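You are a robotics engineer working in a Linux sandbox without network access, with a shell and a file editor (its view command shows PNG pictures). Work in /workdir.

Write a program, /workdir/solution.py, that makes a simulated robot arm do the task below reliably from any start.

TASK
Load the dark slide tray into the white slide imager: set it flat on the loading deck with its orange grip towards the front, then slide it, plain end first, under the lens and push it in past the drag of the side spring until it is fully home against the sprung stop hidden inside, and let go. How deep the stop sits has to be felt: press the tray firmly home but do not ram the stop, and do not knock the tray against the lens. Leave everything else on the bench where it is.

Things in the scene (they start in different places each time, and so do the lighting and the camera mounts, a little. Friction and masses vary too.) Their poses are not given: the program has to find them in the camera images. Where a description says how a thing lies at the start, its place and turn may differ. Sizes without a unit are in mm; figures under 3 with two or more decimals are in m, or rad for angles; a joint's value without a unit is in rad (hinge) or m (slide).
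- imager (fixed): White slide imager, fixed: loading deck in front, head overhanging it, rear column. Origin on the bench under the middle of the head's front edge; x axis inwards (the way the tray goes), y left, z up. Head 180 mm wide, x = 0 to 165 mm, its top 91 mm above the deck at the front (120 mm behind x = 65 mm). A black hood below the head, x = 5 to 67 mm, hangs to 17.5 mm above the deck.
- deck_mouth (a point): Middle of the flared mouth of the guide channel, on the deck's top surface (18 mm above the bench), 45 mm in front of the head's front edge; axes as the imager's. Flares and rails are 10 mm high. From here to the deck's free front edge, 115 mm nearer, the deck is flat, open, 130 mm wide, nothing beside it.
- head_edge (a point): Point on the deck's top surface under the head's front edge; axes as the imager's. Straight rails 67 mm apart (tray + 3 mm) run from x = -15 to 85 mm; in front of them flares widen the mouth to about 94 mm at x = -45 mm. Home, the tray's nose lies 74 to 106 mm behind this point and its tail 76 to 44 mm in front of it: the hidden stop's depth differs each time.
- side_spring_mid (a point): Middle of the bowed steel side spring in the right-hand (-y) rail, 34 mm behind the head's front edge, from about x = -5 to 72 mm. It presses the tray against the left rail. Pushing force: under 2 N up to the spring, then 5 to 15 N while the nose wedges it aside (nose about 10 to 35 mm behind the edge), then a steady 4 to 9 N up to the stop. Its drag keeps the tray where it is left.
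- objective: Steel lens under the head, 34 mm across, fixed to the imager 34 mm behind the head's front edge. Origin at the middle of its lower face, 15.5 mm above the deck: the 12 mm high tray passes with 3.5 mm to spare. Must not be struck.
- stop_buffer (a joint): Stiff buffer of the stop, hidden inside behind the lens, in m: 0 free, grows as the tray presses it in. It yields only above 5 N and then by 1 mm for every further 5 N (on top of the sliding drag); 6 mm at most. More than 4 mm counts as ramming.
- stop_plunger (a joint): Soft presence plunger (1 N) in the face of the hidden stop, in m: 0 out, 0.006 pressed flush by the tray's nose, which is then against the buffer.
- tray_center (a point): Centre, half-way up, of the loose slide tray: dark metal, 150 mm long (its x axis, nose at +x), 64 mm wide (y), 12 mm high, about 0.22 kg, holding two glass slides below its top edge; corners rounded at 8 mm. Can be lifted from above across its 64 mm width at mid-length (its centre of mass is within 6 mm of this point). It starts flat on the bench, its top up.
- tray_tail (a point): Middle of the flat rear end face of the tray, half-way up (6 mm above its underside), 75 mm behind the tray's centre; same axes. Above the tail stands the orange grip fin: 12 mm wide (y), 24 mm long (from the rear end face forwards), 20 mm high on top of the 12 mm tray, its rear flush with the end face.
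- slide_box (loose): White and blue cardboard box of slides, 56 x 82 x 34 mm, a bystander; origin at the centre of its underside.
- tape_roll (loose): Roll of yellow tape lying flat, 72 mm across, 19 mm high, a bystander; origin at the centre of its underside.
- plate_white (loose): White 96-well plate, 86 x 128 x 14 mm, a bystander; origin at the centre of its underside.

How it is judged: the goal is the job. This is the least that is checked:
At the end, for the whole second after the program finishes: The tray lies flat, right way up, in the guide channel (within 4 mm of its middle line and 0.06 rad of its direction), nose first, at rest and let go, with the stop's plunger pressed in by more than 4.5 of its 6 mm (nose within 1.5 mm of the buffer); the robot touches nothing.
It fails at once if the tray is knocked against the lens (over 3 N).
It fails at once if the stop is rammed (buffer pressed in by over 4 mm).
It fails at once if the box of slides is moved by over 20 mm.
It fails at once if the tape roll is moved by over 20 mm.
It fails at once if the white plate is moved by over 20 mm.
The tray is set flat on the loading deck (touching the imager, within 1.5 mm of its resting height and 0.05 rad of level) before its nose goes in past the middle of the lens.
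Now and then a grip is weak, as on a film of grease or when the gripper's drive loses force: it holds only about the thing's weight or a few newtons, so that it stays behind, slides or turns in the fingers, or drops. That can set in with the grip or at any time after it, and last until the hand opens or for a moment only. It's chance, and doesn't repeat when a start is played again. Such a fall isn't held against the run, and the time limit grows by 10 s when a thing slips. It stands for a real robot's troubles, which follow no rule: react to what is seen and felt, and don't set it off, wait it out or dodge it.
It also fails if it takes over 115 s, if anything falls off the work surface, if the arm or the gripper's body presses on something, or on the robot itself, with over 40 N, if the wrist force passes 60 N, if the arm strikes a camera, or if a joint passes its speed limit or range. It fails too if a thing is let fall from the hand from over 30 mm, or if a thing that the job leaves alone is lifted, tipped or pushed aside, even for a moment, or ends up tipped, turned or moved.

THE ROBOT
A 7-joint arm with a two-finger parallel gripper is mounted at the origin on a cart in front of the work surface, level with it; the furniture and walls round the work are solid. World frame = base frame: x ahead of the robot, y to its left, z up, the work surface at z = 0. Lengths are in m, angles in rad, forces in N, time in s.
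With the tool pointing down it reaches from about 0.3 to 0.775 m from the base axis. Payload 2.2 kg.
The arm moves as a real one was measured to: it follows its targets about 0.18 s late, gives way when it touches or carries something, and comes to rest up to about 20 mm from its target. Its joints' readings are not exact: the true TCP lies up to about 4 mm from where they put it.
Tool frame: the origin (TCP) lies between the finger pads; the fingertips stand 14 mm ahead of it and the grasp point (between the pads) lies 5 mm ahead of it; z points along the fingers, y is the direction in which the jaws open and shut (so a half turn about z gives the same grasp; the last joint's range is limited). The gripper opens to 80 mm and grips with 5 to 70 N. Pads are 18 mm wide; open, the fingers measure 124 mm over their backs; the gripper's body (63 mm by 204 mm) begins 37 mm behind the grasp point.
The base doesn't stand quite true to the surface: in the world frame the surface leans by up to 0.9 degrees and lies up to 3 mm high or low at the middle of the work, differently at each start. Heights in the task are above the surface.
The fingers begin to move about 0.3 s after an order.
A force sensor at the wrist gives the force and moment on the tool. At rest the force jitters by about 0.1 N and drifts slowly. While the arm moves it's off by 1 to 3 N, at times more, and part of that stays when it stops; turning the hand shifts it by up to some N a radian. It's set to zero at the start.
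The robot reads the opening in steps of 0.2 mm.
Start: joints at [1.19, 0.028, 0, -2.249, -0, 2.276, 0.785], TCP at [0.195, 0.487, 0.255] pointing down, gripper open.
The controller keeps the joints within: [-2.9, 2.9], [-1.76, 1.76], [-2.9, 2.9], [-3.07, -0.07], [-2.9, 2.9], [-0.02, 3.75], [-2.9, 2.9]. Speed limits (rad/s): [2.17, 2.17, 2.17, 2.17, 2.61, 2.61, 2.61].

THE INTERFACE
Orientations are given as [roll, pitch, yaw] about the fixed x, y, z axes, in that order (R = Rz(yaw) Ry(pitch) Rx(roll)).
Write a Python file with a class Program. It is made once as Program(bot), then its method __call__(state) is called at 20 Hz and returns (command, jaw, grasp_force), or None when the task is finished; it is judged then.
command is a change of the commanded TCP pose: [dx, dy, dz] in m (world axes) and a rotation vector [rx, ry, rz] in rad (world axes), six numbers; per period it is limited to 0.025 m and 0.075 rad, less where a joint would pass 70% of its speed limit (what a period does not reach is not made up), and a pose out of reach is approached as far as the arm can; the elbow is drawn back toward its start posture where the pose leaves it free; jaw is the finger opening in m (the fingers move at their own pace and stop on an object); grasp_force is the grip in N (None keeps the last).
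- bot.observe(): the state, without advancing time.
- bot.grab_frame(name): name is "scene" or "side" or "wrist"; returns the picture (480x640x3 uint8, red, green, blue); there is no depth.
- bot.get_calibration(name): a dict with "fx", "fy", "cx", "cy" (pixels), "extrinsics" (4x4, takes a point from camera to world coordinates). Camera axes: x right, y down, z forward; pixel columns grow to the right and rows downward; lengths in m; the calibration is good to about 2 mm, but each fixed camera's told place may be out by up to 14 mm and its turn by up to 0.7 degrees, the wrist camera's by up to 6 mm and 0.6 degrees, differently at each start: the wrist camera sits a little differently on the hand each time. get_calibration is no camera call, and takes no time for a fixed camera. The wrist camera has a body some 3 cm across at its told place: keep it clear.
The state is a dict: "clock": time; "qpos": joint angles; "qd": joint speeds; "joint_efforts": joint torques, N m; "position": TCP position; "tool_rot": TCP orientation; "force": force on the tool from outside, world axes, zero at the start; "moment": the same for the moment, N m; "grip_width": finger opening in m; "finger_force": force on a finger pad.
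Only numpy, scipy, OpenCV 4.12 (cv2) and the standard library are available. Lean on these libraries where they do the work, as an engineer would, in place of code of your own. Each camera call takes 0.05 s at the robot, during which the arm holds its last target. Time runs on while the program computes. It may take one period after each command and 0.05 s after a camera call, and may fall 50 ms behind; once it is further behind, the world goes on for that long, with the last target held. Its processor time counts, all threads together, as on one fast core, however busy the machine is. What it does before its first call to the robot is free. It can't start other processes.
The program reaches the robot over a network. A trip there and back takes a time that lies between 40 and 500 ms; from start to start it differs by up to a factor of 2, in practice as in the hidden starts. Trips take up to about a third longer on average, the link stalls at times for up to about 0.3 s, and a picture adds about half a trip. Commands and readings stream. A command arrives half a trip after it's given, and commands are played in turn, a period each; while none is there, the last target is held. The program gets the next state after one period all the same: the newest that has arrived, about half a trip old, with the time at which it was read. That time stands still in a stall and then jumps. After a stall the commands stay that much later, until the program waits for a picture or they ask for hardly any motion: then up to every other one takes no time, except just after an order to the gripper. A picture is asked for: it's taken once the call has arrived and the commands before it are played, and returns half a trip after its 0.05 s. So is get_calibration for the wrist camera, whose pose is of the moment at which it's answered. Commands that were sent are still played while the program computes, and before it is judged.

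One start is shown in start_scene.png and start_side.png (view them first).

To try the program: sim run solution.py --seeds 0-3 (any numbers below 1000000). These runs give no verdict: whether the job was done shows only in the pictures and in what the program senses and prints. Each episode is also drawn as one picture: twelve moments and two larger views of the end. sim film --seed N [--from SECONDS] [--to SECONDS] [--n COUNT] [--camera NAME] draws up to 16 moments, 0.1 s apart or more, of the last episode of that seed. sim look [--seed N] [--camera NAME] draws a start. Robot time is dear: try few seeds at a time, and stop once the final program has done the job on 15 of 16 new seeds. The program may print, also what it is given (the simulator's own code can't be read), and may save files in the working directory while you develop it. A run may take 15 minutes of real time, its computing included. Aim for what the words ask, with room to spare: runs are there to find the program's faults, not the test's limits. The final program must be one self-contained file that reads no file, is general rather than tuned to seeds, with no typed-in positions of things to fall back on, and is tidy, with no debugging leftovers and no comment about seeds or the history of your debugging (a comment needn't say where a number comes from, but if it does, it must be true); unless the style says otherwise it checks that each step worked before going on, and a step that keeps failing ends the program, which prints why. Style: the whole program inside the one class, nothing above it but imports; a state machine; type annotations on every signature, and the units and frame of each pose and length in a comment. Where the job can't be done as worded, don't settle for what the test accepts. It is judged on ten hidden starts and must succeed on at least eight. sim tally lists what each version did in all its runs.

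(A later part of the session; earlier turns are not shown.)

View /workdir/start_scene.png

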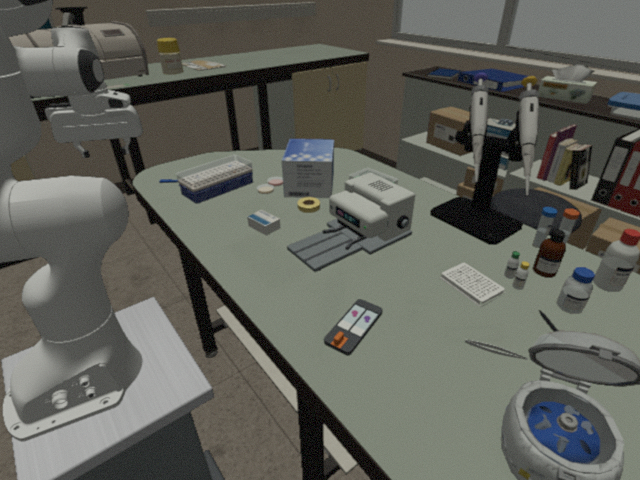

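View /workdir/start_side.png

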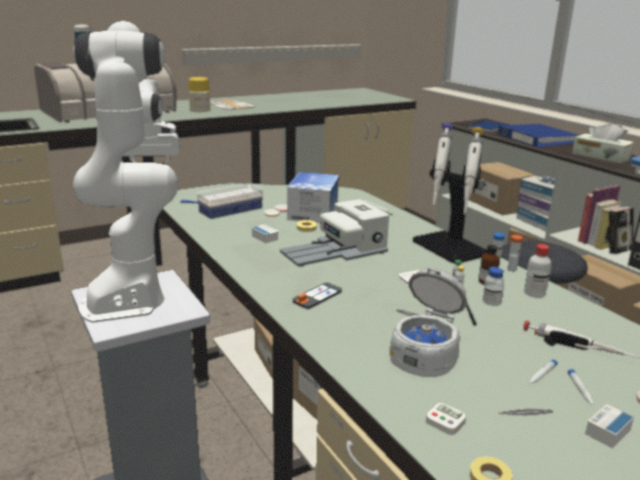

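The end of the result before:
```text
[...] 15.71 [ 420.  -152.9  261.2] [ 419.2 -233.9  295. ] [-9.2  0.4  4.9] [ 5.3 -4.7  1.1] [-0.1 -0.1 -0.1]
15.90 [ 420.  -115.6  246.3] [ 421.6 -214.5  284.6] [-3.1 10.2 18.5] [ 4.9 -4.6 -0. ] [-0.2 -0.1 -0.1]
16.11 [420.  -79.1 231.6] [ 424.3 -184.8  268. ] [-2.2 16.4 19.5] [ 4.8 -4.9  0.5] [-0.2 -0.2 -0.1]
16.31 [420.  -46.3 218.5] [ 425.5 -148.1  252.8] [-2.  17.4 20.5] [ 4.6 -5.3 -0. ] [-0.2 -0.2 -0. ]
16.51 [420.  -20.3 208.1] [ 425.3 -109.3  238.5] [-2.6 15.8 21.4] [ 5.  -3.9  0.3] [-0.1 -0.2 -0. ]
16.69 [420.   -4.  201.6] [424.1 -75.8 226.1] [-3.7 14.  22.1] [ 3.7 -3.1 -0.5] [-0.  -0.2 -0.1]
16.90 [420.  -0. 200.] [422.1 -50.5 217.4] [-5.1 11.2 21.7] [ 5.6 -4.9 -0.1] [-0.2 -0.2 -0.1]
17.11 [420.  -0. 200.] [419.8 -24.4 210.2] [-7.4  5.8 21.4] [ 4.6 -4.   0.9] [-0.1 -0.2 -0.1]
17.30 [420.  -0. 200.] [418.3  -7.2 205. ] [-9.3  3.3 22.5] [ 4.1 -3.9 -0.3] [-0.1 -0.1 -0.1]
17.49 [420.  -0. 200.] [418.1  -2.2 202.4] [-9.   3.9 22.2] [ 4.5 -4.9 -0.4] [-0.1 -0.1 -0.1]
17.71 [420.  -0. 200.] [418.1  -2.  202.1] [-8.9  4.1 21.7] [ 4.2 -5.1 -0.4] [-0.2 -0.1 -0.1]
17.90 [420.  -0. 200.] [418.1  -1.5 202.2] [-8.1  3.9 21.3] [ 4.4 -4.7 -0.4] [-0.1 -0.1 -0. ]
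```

```bash
cd /workdir; cat > u.py <<'E'
import numpy as np,cv2,pickle,glob
from scipy.spatial.transform import Rotation as Ro
np.set_printoptions(precision=2,suppress=True,linewidth=200)
def K(c): return np.array([[c['fx'],0,c['cx']],[0,c['fy'],c['cy']],[0,0,1]])
def ortho(im,c,x0,x1,y0,y1,z,res,T=np.eye(4)):
    P=K(c)@(np.linalg.inv(c['extrinsics'])@T)[:3]
    H=P@np.array([[res,0,x0],[0,-res,y1],[0,0,z],[0,0,1]])
    return cv2.warpPerspective(im,H,(int((x1-x0)/res),int((y1-y0)/res)),flags=cv2.INTER_CUBIC|cv2.WARP_INVERSE_MAP)
E
python -c "
from u import *
R=[];F=[]
for f in sorted(glob.glob('d/ex1*')):
    L,S=pickle.load(open(f,'rb'))
    R+=[ortho(S[i][1],S[i][2],.2,.9,-.5,.5,.015,.0015) for i in (0,1)]
    F.append(cv2.resize(np.hstack([S[6][1][340:,40:180],S[6][1][340:,380:520]]),None,fx=5,fy=4,interpolation=cv2.INTER_CUBIC))
cv2.imwrite('m.png',np.hstack(R)[...,::-1])
cv2.imwrite('m2.png',cv2.convertScaleAbs(np.vstack(F)[...,::-1],alpha=1.8))
"
```

View /workdir/m.png

View /workdir/m2.png

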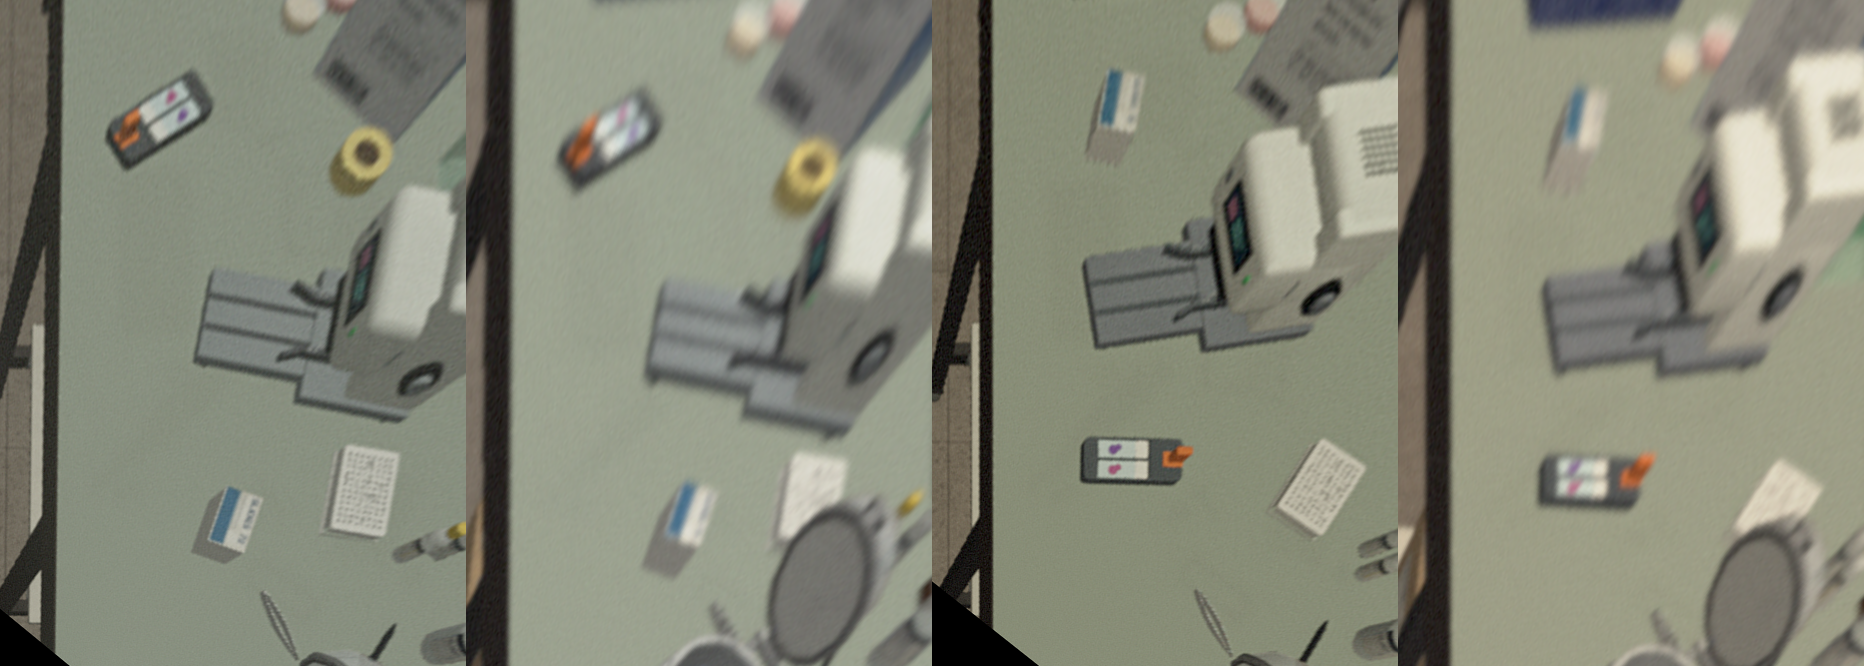

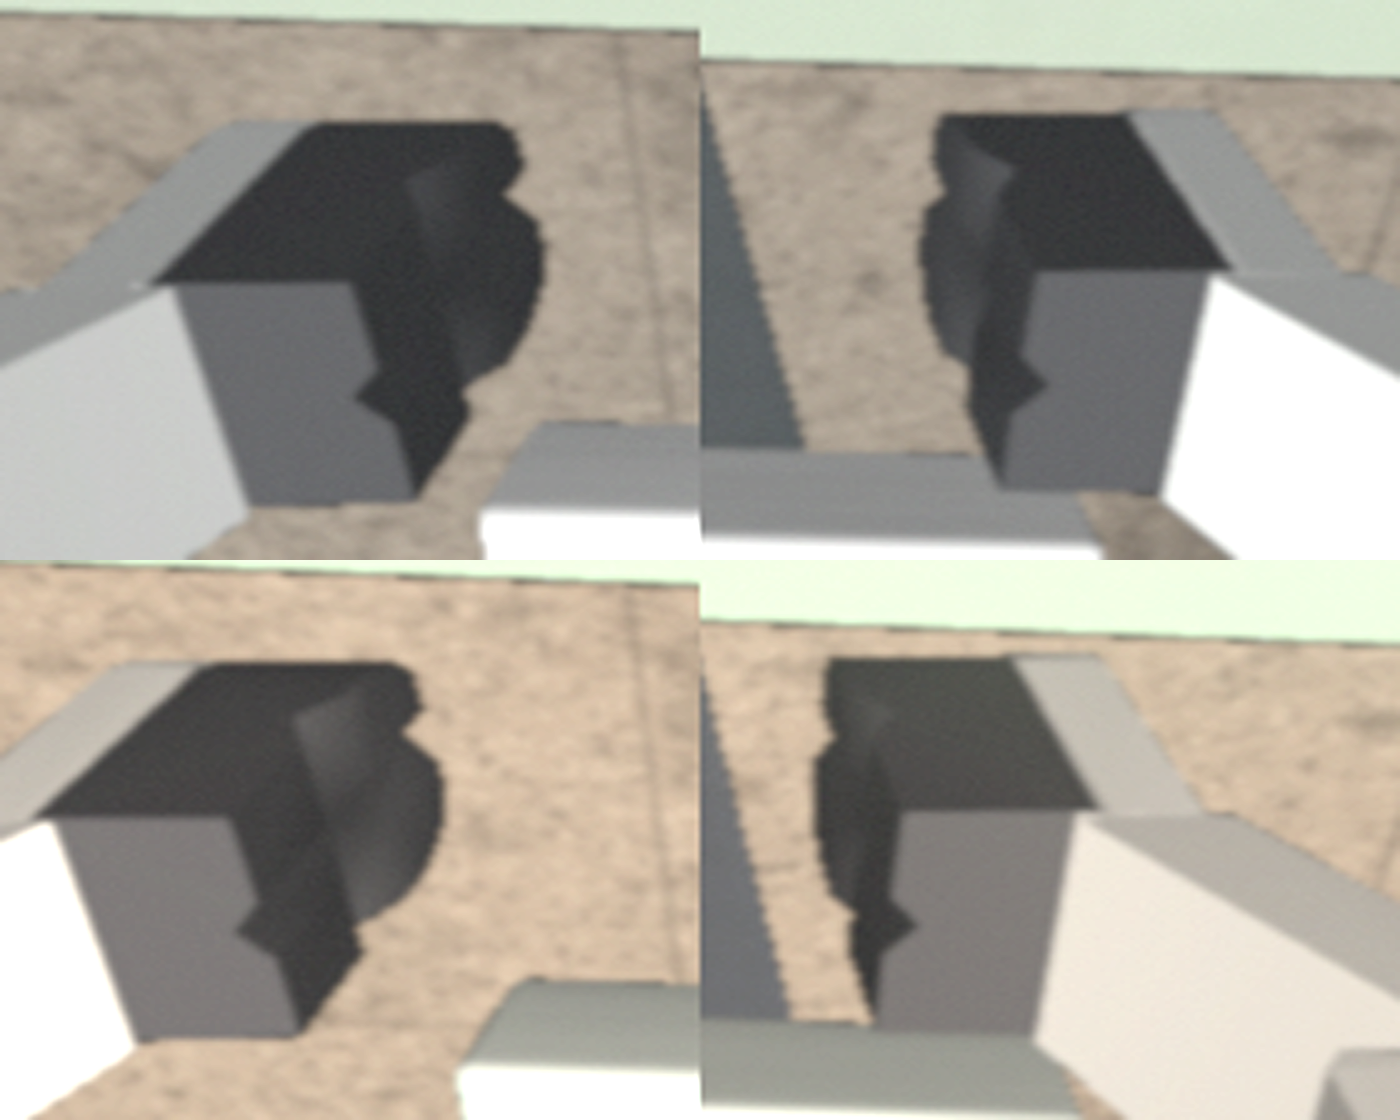

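```bash
cd /workdir; cat > ex2.py <<'E'
import numpy as np, cv2, pickle, time, os
from scipy.spatial.transform import Rotation as Ro
exec(open('ex1.py').read().replace('class Program','class Base').replace('ex1_','ex2_'))
def D(y): return Ro.from_euler('xyz',[np.pi,0,y])
class Program(Base):
    def run(s):
        s.p=np.array(s.st['position']); s.R=Ro.from_euler('xyz',s.st['tool_rot'])
        c=s.shot('scene')
        first=c['extrinsics'][0,3]<.06
        tray=np.array([.435,.32,0]) if first else np.array([.50,-.19,0]); deck=np.array([.58,0.02 if first else .06,0])
        V=[(tray,.13,y) for y in (1.6,0,-1.5)]+[(deck,.16,y) for y in (0,1.5,3.1)]+[(deck-[.08,0,0],.1,3.1)]
        for i,(p,z,y) in enumerate(V):
            if i==3:
                yield from s.move(s.p+[0,0,.05],s.R,.8)
            yield from s.move(p+[0,0,z]-np.array([np.cos(y),np.sin(y),0])*(0 if i<3 else .02),D(y),2.5 if i in(0,3) else 1.8)
            yield from s.wait(1.2)
            s.shot('wrist')
        s.jaw=0
        yield from s.move(np.array([.38,0,.04]),D(3.1),1.5)
        yield from s.wait(1.5); s.shot('wrist')
        # small steps: dead band
        for d in ([0,.02,0],[0,-.04,0],[.02,0,0],[-.04,0,0]):
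            for i in range(int(np.abs(d).max()*2000)):
                v=np.sign(d)*.0005; s.p=s.p+v; yield np.r_[v,0,0,0]
            yield from s.wait(.8)
        f0=s.st['force'][2]
        while s.st['force'][2]-f0<10 and s.p[2]>-.03:
            s.p=s.p+[0,0,-.0005]; yield np.r_[0,0,-.0005,0,0,0]
        yield from s.wait(1.)
        for i in range(60):
            s.p=s.p+[0,0,.0006]; yield np.r_[0,0,.0006,0,0,0]
E
sim run ex2.py --seeds 0-1 | grep -v -e '^    wrist' -e '^    scene'; python -c "
from u import *
for k,f in enumerate(sorted(glob.glob('d/ex2*'))):
    L,S=pickle.load(open(f,'rb'))
    I=[s[1][...,::-1] for s in S]
    cv2.imwrite(f'm{k}.png',np.vstack([np.hstack(I[:3]),np.hstack(I[3:6]),np.hstack(I[6:9])]))
"
```

View /workdir/m0.png

```text
seed 0: ran (58.63 s)
  peaks (forces smoothed over 0.04 s; joint_speed as a share of its limit): {'wrist_N': 17.68, 'joint_speed': 0.49}
  printed:
seed 1: ran (59.5 s)
  peaks (forces smoothed over 0.04 s; joint_speed as a share of its limit): {'wrist_N': 16.84, 'joint_speed': 0.63}
  printed:
seed 0 drawn, picture: /workdir/pics/film_4_0.png
seed 1 drawn, picture: /workdir/pics/film_4_1.png
2 run
```

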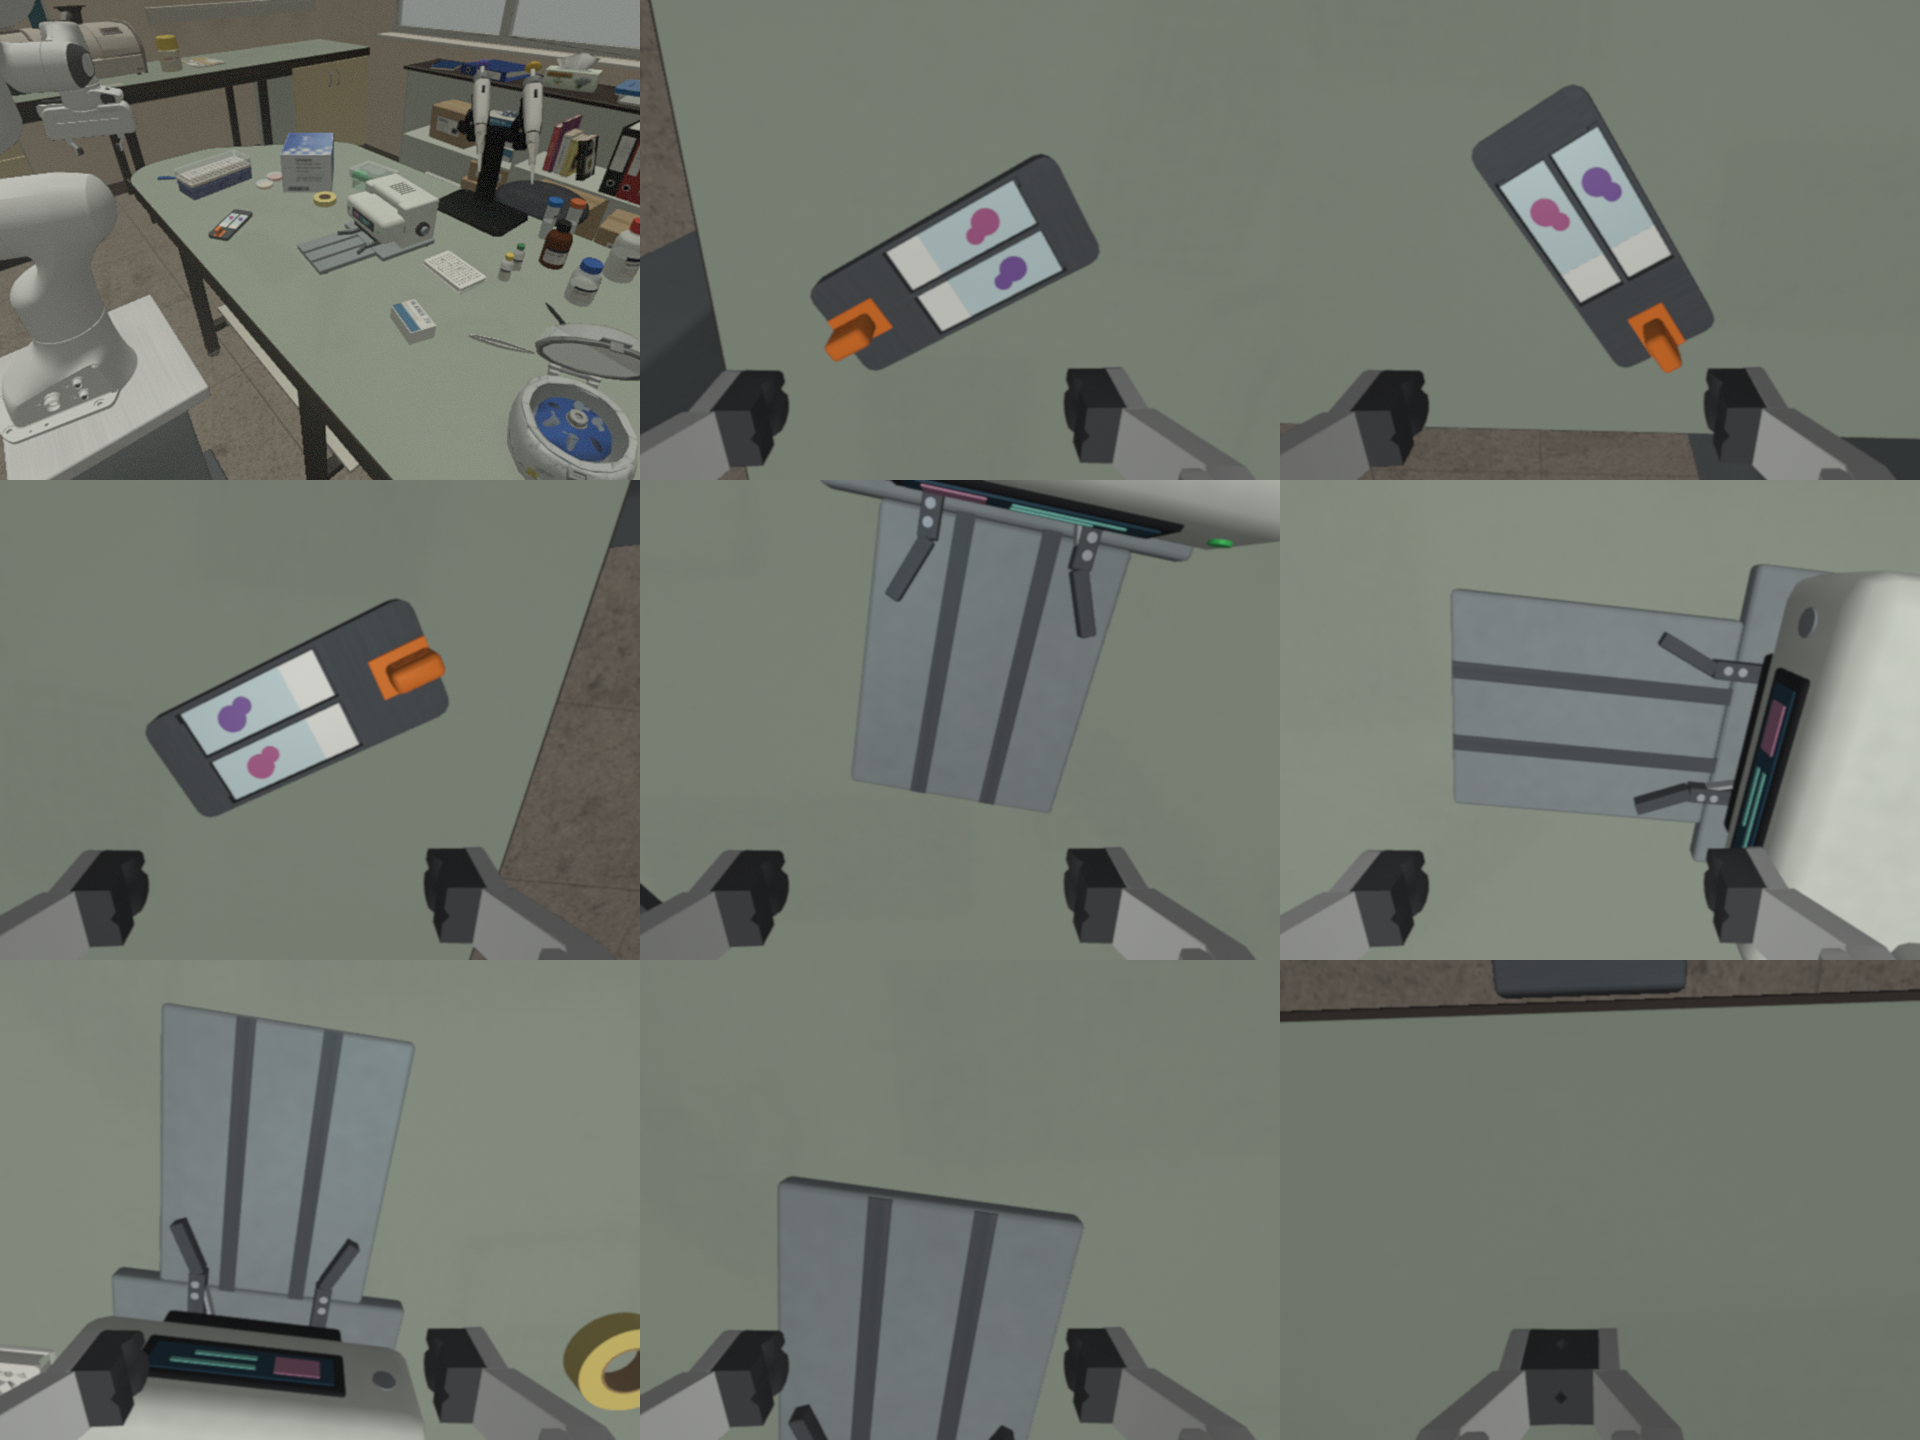

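```bash
cd /workdir; python -c "
from u import *
np.set_printoptions(precision=1)
L,S=pickle.load(open(sorted(glob.glob('d/ex2*'))[0],'rb'))
t0=S[-1][3]['clock']
for st,p,rv in L[::4]:
    if st['clock']<t0-1: continue
    e=(Ro.from_euler('xyz',st['tool_rot'])*Ro.from_rotvec(rv).inv()).as_rotvec()
    print('%.2f'%st['clock'],p*1e3,st['position']*1e3,e*1e3,st['force'],st['grip_width'])
print(np.round(st['qpos'],2))
O=[]
for f,(tx,ty) in zip(sorted(glob.glob('d/ex2*')),((.435,.32),(.5,-.19))):
  L,S=pickle.load(open(f,'rb'))
  O.append(np.hstack([ortho(S[i][1],S[i][2],tx-.1,tx+.1,ty-.1,ty+.1,.012,.0005) for i in (1,2,3)]+[ortho(S[i][1],S[i][2],.46,.7,-.08,.12,.018,.0005) for i in (4,)]))
cv2.imwrite('m.png',np.vstack(O)[...,::-1])
"
```

View /workdir/m.png

```text
32.79 [380.    0.5  40. ] [381.4   3.7  33.7] [-2.1 23.  -9.9] [-7.1 -6.6  0.4] 0.000454
33.83 [380.    2.5  40. ] [381.4   3.4  33.7] [ -1.9  23.  -10.1] [-7.  -6.5  0.3] 0.000454
34.04 [380.    4.5  40. ] [381.4   3.4  33.7] [ -1.9  23.  -10.1] [-7.  -6.5  0.4] 0.000454
34.23 [380.    6.5  40. ] [381.4   3.4  33.7] [ -1.9  23.  -10.1] [-7.  -6.4  0.3] 0.000454
34.42 [380.    8.5  40. ] [381.4   3.9  33.7] [-1.9 23.  -8.9] [-7.1 -6.8  0.3] 0.000454
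34.64 [380.   10.5  40. ] [381.4   6.   33.7] [-1.7 23.  -5. ] [-7.1 -6.5  0.5] 0.000454
34.83 [380.   12.5  40. ] [381.3   7.9  33.7] [-1.5 23.  -1.7] [-7.  -6.5  0.4] 0.000454
35.02 [380.   14.5  40. ] [381.3   9.7  33.7] [-1.3 23.   1.5] [-7.  -6.5 -0.1] 0.000454
35.23 [380.   16.5  40. ] [381.3  11.5  33.7] [-1.1 23.   4.8] [-7.1 -6.8  0.1] 0.000454
35.44 [380.   18.5  40. ] [381.2  13.5  33.7] [-1.  23.   8.4] [-7.3 -7.1 -0.1] 0.000454
35.64 [380.  20.  40.] [381.1  15.3  33.7] [-0.8 23.  11.7] [-6.9 -6.9 -0. ] 0.000454
35.84 [380.  20.  40.] [381.1  17.   33.7] [-0.6 23.  14.9] [-7.4 -6.7  0.1] 0.000454
36.04 [380.  20.  40.] [381.   18.8  33.7] [-0.5 23.1 18.3] [-7.1 -6.8  0.6] 0.000454
36.24 [380.  20.  40.] [380.9  19.9  33.7] [-0.3 23.1 20.1] [-6.9 -6.8  0.4] 0.000454
36.44 [380.   19.5  40. ] [380.9  19.9  33.7] [-0.3 23.1 19.9] [-6.9 -6.8  0.4] 0.000454
36.63 [380.   17.5  40. ] [380.9  19.9  33.7] [-0.3 23.1 19.6] [-7.  -6.7  0.4] 0.000454
36.83 [380.   15.5  40. ] [380.9  19.9  33.7] [-0.2 23.1 19.4] [-6.9 -6.7  0.4] 0.000454
37.03 [380.   13.5  40. ] [380.9  19.6  33.7] [-0.4 23.1 18.2] [-6.8 -6.9  0.1] 0.000454
37.24 [380.   11.5  40. ] [381.   18.4  33.7] [-1.1 23.  15.6] [-7.1 -7.   0.4] 0.000454
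37.43 [380.    9.5  40. ] [381.1  17.2  33.6] [-1.8 23.  13.1] [-6.8 -7.   0.4] 0.000454
37.63 [380.    7.5  40. ] [381.1  16.1  33.6] [-2.5 23.  10.5] [-6.9 -7.   0.1] 0.000454
37.84 [380.    5.5  40. ] [381.1  14.8  33.6] [-3.2 23.   7.9] [-7.1 -6.7  0.4] 0.000454
38.04 [380.    3.5  40. ] [381.2  13.5  33.6] [-3.5 23.   4.7] [-7.3 -6.4  0.3] 0.000454
38.24 [380.    1.5  40. ] [381.3  11.7  33.6] [-3.5 23.   0.1] [-6.9 -7.1  0.4] 0.000454
38.44 [380.   -0.5  40. ] [381.3  10.   33.6] [-3.5 23.  -4.5] [-6.7 -6.7  0.3] 0.000454
38.63 [380.   -2.5  40. ] [381.3   8.4  33.6] [-3.5 23.  -8.3] [-7.2 -6.3 -0.2] 0.000454
38.84 [380.   -4.5  40. ] [381.4   6.4  33.6] [-3.4 23.  -9.4] [-7.1 -6.4  0. ] 0.000454
39.04 [380.   -6.5  40. ] [381.4   4.3  33.6] [-3.4 23.  -9.5] [-7.  -6.1 -0. ] 0.000454
39.24 [380.   -8.5  40. ] [381.4   2.3  33.6] [-3.3 23.1 -9.5] [-7.4 -5.9  0. ] 0.000454
39.44 [380.  -10.5  40. ] [381.4   0.3  33.6] [-3.3 23.1 -9.4] [-7.1 -6.3  0.3] 0.000454
39.64 [380.  -12.5  40. ] [381.4  -1.7  33.6] [-3.2 23.1 -9.3] [-6.9 -5.8  0.2] 0.000454
39.84 [380.  -14.5  40. ] [381.4  -3.7  33.6] [-3.1 23.1 -9.3] [-7.1 -6.   0.3] 0.000454
40.03 [380.  -16.5  40. ] [381.4  -5.7  33.6] [-3.1 23.1 -9.2] [-7.1 -6.  -0.1] 0.000454
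40.23 [380.  -18.5  40. ] [381.4  -7.6  33.6] [-3.  23.2 -9.2] [-7.2 -6.3  0.1] 0.000454
40.42 [380. -20.  40.] [381.3  -9.6  33.6] [-2.9 23.2 -9.1] [-7.2 -6.1  0.1] 0.000454
40.64 [380. -20.  40.] [381.3 -11.8  33.6] [-2.9 23.2 -9.1] [-7.  -6.1  0.4] 0.000454
40.84 [380. -20.  40.] [381.2 -13.8  33.6] [-2.8 23.2 -9.1] [-7.4 -6.   0.3] 0.000454
41.03 [380. -20.  40.] [381.1 -15.   33.6] [-2.8 23.2 -9.3] [-7.5 -6.1  0.3] 0.000454
41.24 [380.5 -20.   40. ] [381.1 -15.   33.6] [-2.8 23.2 -9.3] [-7.3 -6.   0.3] 0.000454
41.42 [382.5 -20.   40. ] [381.1 -15.   33.6] [-2.8 23.2 -9.3] [-7.3 -6.1  0.3] 0.000454
41.64 [384.5 -20.   40. ] [381.1 -15.   33.6] [-2.8 23.2 -9.3] [-7.4 -6.1  0.3] 0.000454
41.84 [386.5 -20.   40. ] [381.2 -15.   33.7] [-2.8 23.1 -9.3] [-7.4 -6.1  0.2] 0.000454
42.02 [388.5 -20.   40. ] [381.3 -15.   33.8] [-2.8 22.7 -9.3] [-7.2 -6.1  0. ] 0.000454
42.24 [390.5 -20.   40. ] [381.5 -15.   34.1] [-2.8 22.  -9.3] [-7.1 -6.2  0.1] 0.000454
42.44 [392.5 -20.   40. ] [381.7 -15.   34.3] [-2.8 21.4 -9.3] [-7.3 -6.4  0.2] 0.000454
42.63 [394.5 -20.   40. ] [382.9 -15.1  34.8] [-2.9 19.2 -9.3] [-7.2 -6.6  0.2] 0.000454
42.84 [396.5 -20.   40. ] [385.1 -15.2  35.6] [-3.1 15.5 -9.3] [-6.8 -6.2  0.3] 0.000454
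43.02 [398.5 -20.   40. ] [387.  -15.2  36.3] [-3.2 12.2 -9.3] [-7.2 -6.4  0. ] 0.000454
43.24 [400. -20.  40.] [389.2 -15.3  37.2] [-3.3  8.4 -9.3] [-7.3 -6.3  0.2] 0.000454
43.44 [400. -20.  40.] [391.2 -15.4  37.9] [-3.5  4.9 -9.3] [-7.4 -6.4 -0.2] 0.000454
43.63 [400. -20.  40.] [393.1 -15.5  38.7] [-3.6  1.5 -9.3] [-7.3 -6.5 -0.1] 0.000454
43.83 [400. -20.  40.] [394.3 -15.5  39.2] [-3.7 -0.6 -9.3] [-7.4 -6.3  0.1] 0.000454
44.02 [399.5 -20.   40. ] [394.4 -15.6  39.2] [-3.7 -0.7 -9.3] [-7.5 -6.5 -0. ] 0.000454
44.24 [397.5 -20.   40. ] [394.4 -15.6  39.2] [-3.7 -0.7 -9.3] [-7.4 -6.4 -0. ] 0.000454
44.44 [395.5 -20.   40. ] [394.4 -15.5  39.2] [-3.7 -0.7 -9.3] [-7.4 -6.3 -0.2] 0.000454
44.64 [393.5 -20.   40. ] [394.4 -15.6  39.2] [-3.7 -0.7 -9.3] [-7.4 -6.4 -0.1] 0.000454
44.83 [391.5 -20.   40. ] [394.4 -15.6  39.2] [-3.7 -0.7 -9.3] [-7.4 -6.5 -0.1] 0.000454
45.04 [389.5 -20.   40. ] [394.4 -15.6  39.2] [-3.7 -0.7 -9.3] [-7.4 -6.4 -0.2] 0.000454
45.23 [387.5 -20.   40. ] [394.3 -15.5  39.2] [-3.7 -0.6 -9.3] [-7.5 -6.5 -0.1] 0.000454
45.44 [385.5 -20.   40. ] [392.9 -15.5  38.6] [-3.6  1.9 -9.3] [-7.4 -6.7 -0.2] 0.000454
45.63 [383.5 -20.   40. ] [390.9 -15.4  37.8] [-3.4  5.4 -9.3] [-7.1 -6.5 -0. ] 0.000454
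45.83 [381.5 -20.   40. ] [388.9 -15.3  37.1] [-3.3  8.8 -9.3] [-7.2 -6.5  0.3] 0.000454
46.04 [379.5 -20.   40. ] [386.8 -15.2  36.2] [-3.2 12.6 -9.3] [-6.8 -6.5 -0.1] 0.000454
46.24 [377.5 -20.   40. ] [384.7 -15.1  35.5] [-3.  16.1 -9.3] [-7.1 -6.7  0.3] 0.000454
46.44 [375.5 -20.   40. ] [382.7 -15.1  34.7] [-2.9 19.6 -9.3] [-7.1 -6.3 -0.2] 0.000454
46.64 [373.5 -20.   40. ] [380.7 -15.   34. ] [-2.8 23.2 -9.2] [-6.9 -6.6  0.2] 0.000454
46.83 [371.5 -20.   40. ] [378.8 -14.9  33.4] [-2.7 24.8 -9.1] [-7.  -6.6  0.2] 0.000454
47.04 [369.5 -20.   40. ] [376.8 -14.8  33.3] [-2.6 25.1 -9. ] [-7.  -6.5  0.1] 0.000454
47.24 [367.5 -20.   40. ] [374.8 -14.7  33.4] [-2.5 25.1 -8.9] [-6.9 -6.2 -0. ] 0.000454
47.44 [365.5 -20.   40. ] [372.8 -14.6  33.4] [-2.4 25.1 -8.8] [-6.9 -6.3  0.3] 0.000454
47.63 [363.5 -20.   40. ] [370.8 -14.6  33.4] [-2.3 25.2 -8.8] [-7.1 -6.6 -0.1] 0.000454
47.83 [361.5 -20.   40. ] [368.8 -14.6  33.4] [-2.2 25.2 -8.8] [-6.9 -6.4  0.1] 0.000454
48.03 [360. -20.  40.] [366.8 -14.6  33.5] [-2.2 25.3 -8.8] [-6.6 -6.5  0.4] 0.000454
48.23 [360. -20.  40.] [364.8 -14.6  33.5] [-2.1 25.4 -8.8] [-7.3 -6.8  0.1] 0.000454
48.44 [360. -20.  40.] [362.7 -14.6  33.5] [-2.  25.4 -8.7] [-6.8 -6.4  0.1] 0.000454
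48.63 [360. -20.  40.] [361.5 -14.6  33.6] [-1.9 25.5 -8.7] [-6.9 -6.8  0.1] 0.000454
48.84 [360.  -20.   39.5] [361.4 -14.6  33.7] [-2.  25.3 -8.7] [-6.9 -6.4  0.4] 0.000454
49.04 [360.  -20.   37.5] [361.4 -14.6  33.7] [-2.  25.2 -8.7] [-6.9 -6.4  0.3] 0.000454
49.22 [360.  -20.   35.5] [361.4 -14.6  33.7] [-2.  25.2 -8.7] [-7.  -6.4  0.2] 0.000454
49.43 [360.  -20.   33.5] [361.4 -14.5  33.7] [-2.  24.4 -8.7] [-6.9 -6.5  0.3] 0.000454
49.64 [360.  -20.   31.5] [361.  -14.5  33.7] [-1.9 22.8 -8.7] [-6.9 -6.5 -0. ] 0.000454
49.84 [360.  -20.   29.5] [360.6 -14.5  33.6] [-1.9 21.2 -8.7] [-6.9 -6.5  0.1] 0.000454
50.02 [360.  -20.   27.5] [360.4 -14.5  33.5] [-1.9 19.8 -8.7] [-6.8 -6.6  0.3] 0.000454
50.24 [360.  -20.   25.5] [360.  -14.4  33.3] [-1.9 18.1 -8.7] [-6.9 -6.5  0.3] 0.000454
50.44 [360.  -20.   23.5] [359.7 -14.4  32. ] [-1.8 17.4 -8.7] [-6.8 -6.4  0.1] 0.000454
50.63 [360.  -20.   21.5] [359.  -14.3  30. ] [-1.7 17.4 -8.7] [-7.2 -6.4  0.1] 0.000454
50.73 [360.  -20.   19.5] [358.6 -14.3  29. ] [-1.6 17.5 -8.7] [-7.  -6.4  0.3] 0.000454
51.03 [360.  -20.   17.5] [357.6 -14.2  26.2] [-1.4 17.4 -8.6] [-7.1 -6.6  0.2] 0.000454
51.23 [360.  -20.   15.5] [357.1 -14.2  25. ] [-1.3 17.6 -8.6] [-7.2 -6.5  0.2] 0.000454
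51.44 [360.  -20.   13.5] [356.7 -14.1  23.5] [-1.2 17.2 -8.6] [-6.9 -6.4 -0. ] 0.000454
51.64 [360.  -20.   11.5] [356.  -14.1  21.6] [-1.  17.1 -8.6] [-6.8 -6.5  0.4] 0.000454
51.83 [360.  -20.    9.5] [355.3 -14.   19.8] [-0.9 17.2 -8.6] [-6.9 -6.8  0.2] 0.000454
52.04 [360.  -20.    7.5] [354.5 -14.   17.9] [-0.8 17.1 -8.6] [-7.2 -6.8 -0. ] 0.000454
52.23 [360.  -20.    5.5] [353.8 -13.9  16.2] [-0.6 17.1 -8.6] [-7.2 -6.4 -0.2] 0.000454
52.44 [360.  -20.    3.5] [353.8 -13.9  15.7] [-0.6 16.3 -7.9] [-10.6  -6.7   6.1] 0.000454
52.64 [360.  -20.    1.5] [353.8 -13.9  15.7] [-0.6 16.3 -7.7] [-10.8  -6.7   6.6] 0.000454
52.84 [360.  -20.   -0.5] [353.8 -13.9  15.7] [-0.6 16.3 -7.7] [-11.5  -6.6   8.7] 0.000454
53.04 [360.  -20.   -1.5] [353.8 -13.9  15.7] [-0.6 16.2 -7.5] [-12.8  -6.6  11.3] 0.000454
53.23 [360.  -20.   -1.5] [353.7 -13.9  15.6] [-0.6 15.3 -7.4] [-13.4  -6.5  13.4] 0.000454
53.44 [360.  -20.   -1.5] [353.7 -13.9  15.6] [-0.6 12.9 -7.4] [-14.   -6.3  15.5] 0.000454
53.64 [360.  -20.   -1.5] [353.7 -13.8  15.6] [-0.6 11.2 -7.4] [-14.1  -6.3  15.9] 0.000454
53.83 [360.  -20.   -1.5] [353.7 -13.8  15.6] [-0.6 11.1 -7.4] [-14.2  -6.3  15.9] 0.000454
54.04 [360.  -20.   -0.3] [353.7 -13.8  15.6] [-0.6 11.1 -7.4] [-14.1  -6.3  16. ] 0.000454
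54.23 [360.  -20.    2.1] [353.7 -13.8  15.6] [-0.6 11.1 -7.4] [-14.1  -6.3  16. ] 0.000454
54.44 [360.  -20.    4.5] [353.7 -13.8  15.6] [-0.6 11.1 -7.4] [-14.   -6.2  16. ] 0.000454
54.64 [360.  -20.    6.9] [353.7 -13.8  15.6] [-0.6 11.1 -7.4] [-14.   -6.2  16. ] 0.000454
54.82 [360.  -20.    9.3] [353.7 -13.8  15.6] [-0.6 11.1 -7.4] [-14.   -6.3  16. ] 0.000454
55.04 [360.  -20.   11.7] [353.7 -13.8  15.6] [-0.6 11.1 -7.4] [-14.1  -6.3  15.9] 0.000454
55.23 [360.  -20.   14.1] [353.7 -13.8  15.6] [-0.6 11.1 -7.4] [-13.9  -6.2  15.1] 0.000454
55.43 [360.  -20.   16.5] [353.7 -13.8  15.6] [-0.6 11.  -7.3] [-13.5  -6.3  12.9] 0.000454
55.64 [360.  -20.   18.9] [353.7 -13.8  15.7] [-0.6 10.9 -7.2] [-12.9  -6.3  10.7] 0.000454
55.83 [360.  -20.   21.3] [353.8 -13.9  15.7] [-0.6 10.8 -7. ] [-12.5  -6.2   8.5] 0.000454
56.03 [360.  -20.   23.7] [353.8 -13.9  15.7] [-0.6 10.7 -6.9] [-12.   -6.3   6.5] 0.000454
56.23 [360.  -20.   26.1] [353.8 -13.9  15.8] [-0.6 10.8 -6.9] [-9.2 -6.6  2. ] 0.000454
56.44 [360.  -20.   28.5] [354.6 -14.   16.3] [-0.8  8.9 -7. ] [-7.1 -6.8 -0.3] 0.000454
56.64 [360.  -20.   30.9] [356.1 -14.1  18.1] [-1.   4.2 -7.1] [-6.9 -6.3  0.2] 0.000454
56.83 [360.  -20.   33.3] [357.1 -14.1  20.2] [-1.2  3.  -7.1] [-7.4 -6.7  0.2] 0.000454
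[-0.   0.3 -0.  -2.8 -0.   3.1 -2.3]
Traceback (most recent call last):
  File "<string>", line 15, in <module>
    cv2.imwrite('m.png',np.vstack(O)[...,::-1])
                        ~~~~~~~~~^^^
ValueError: all the input array dimensions except for the concatenation axis must match exactly, but along dimension 1, the array at index 0 has size 1679 and the array at index 1 has size 1676
```

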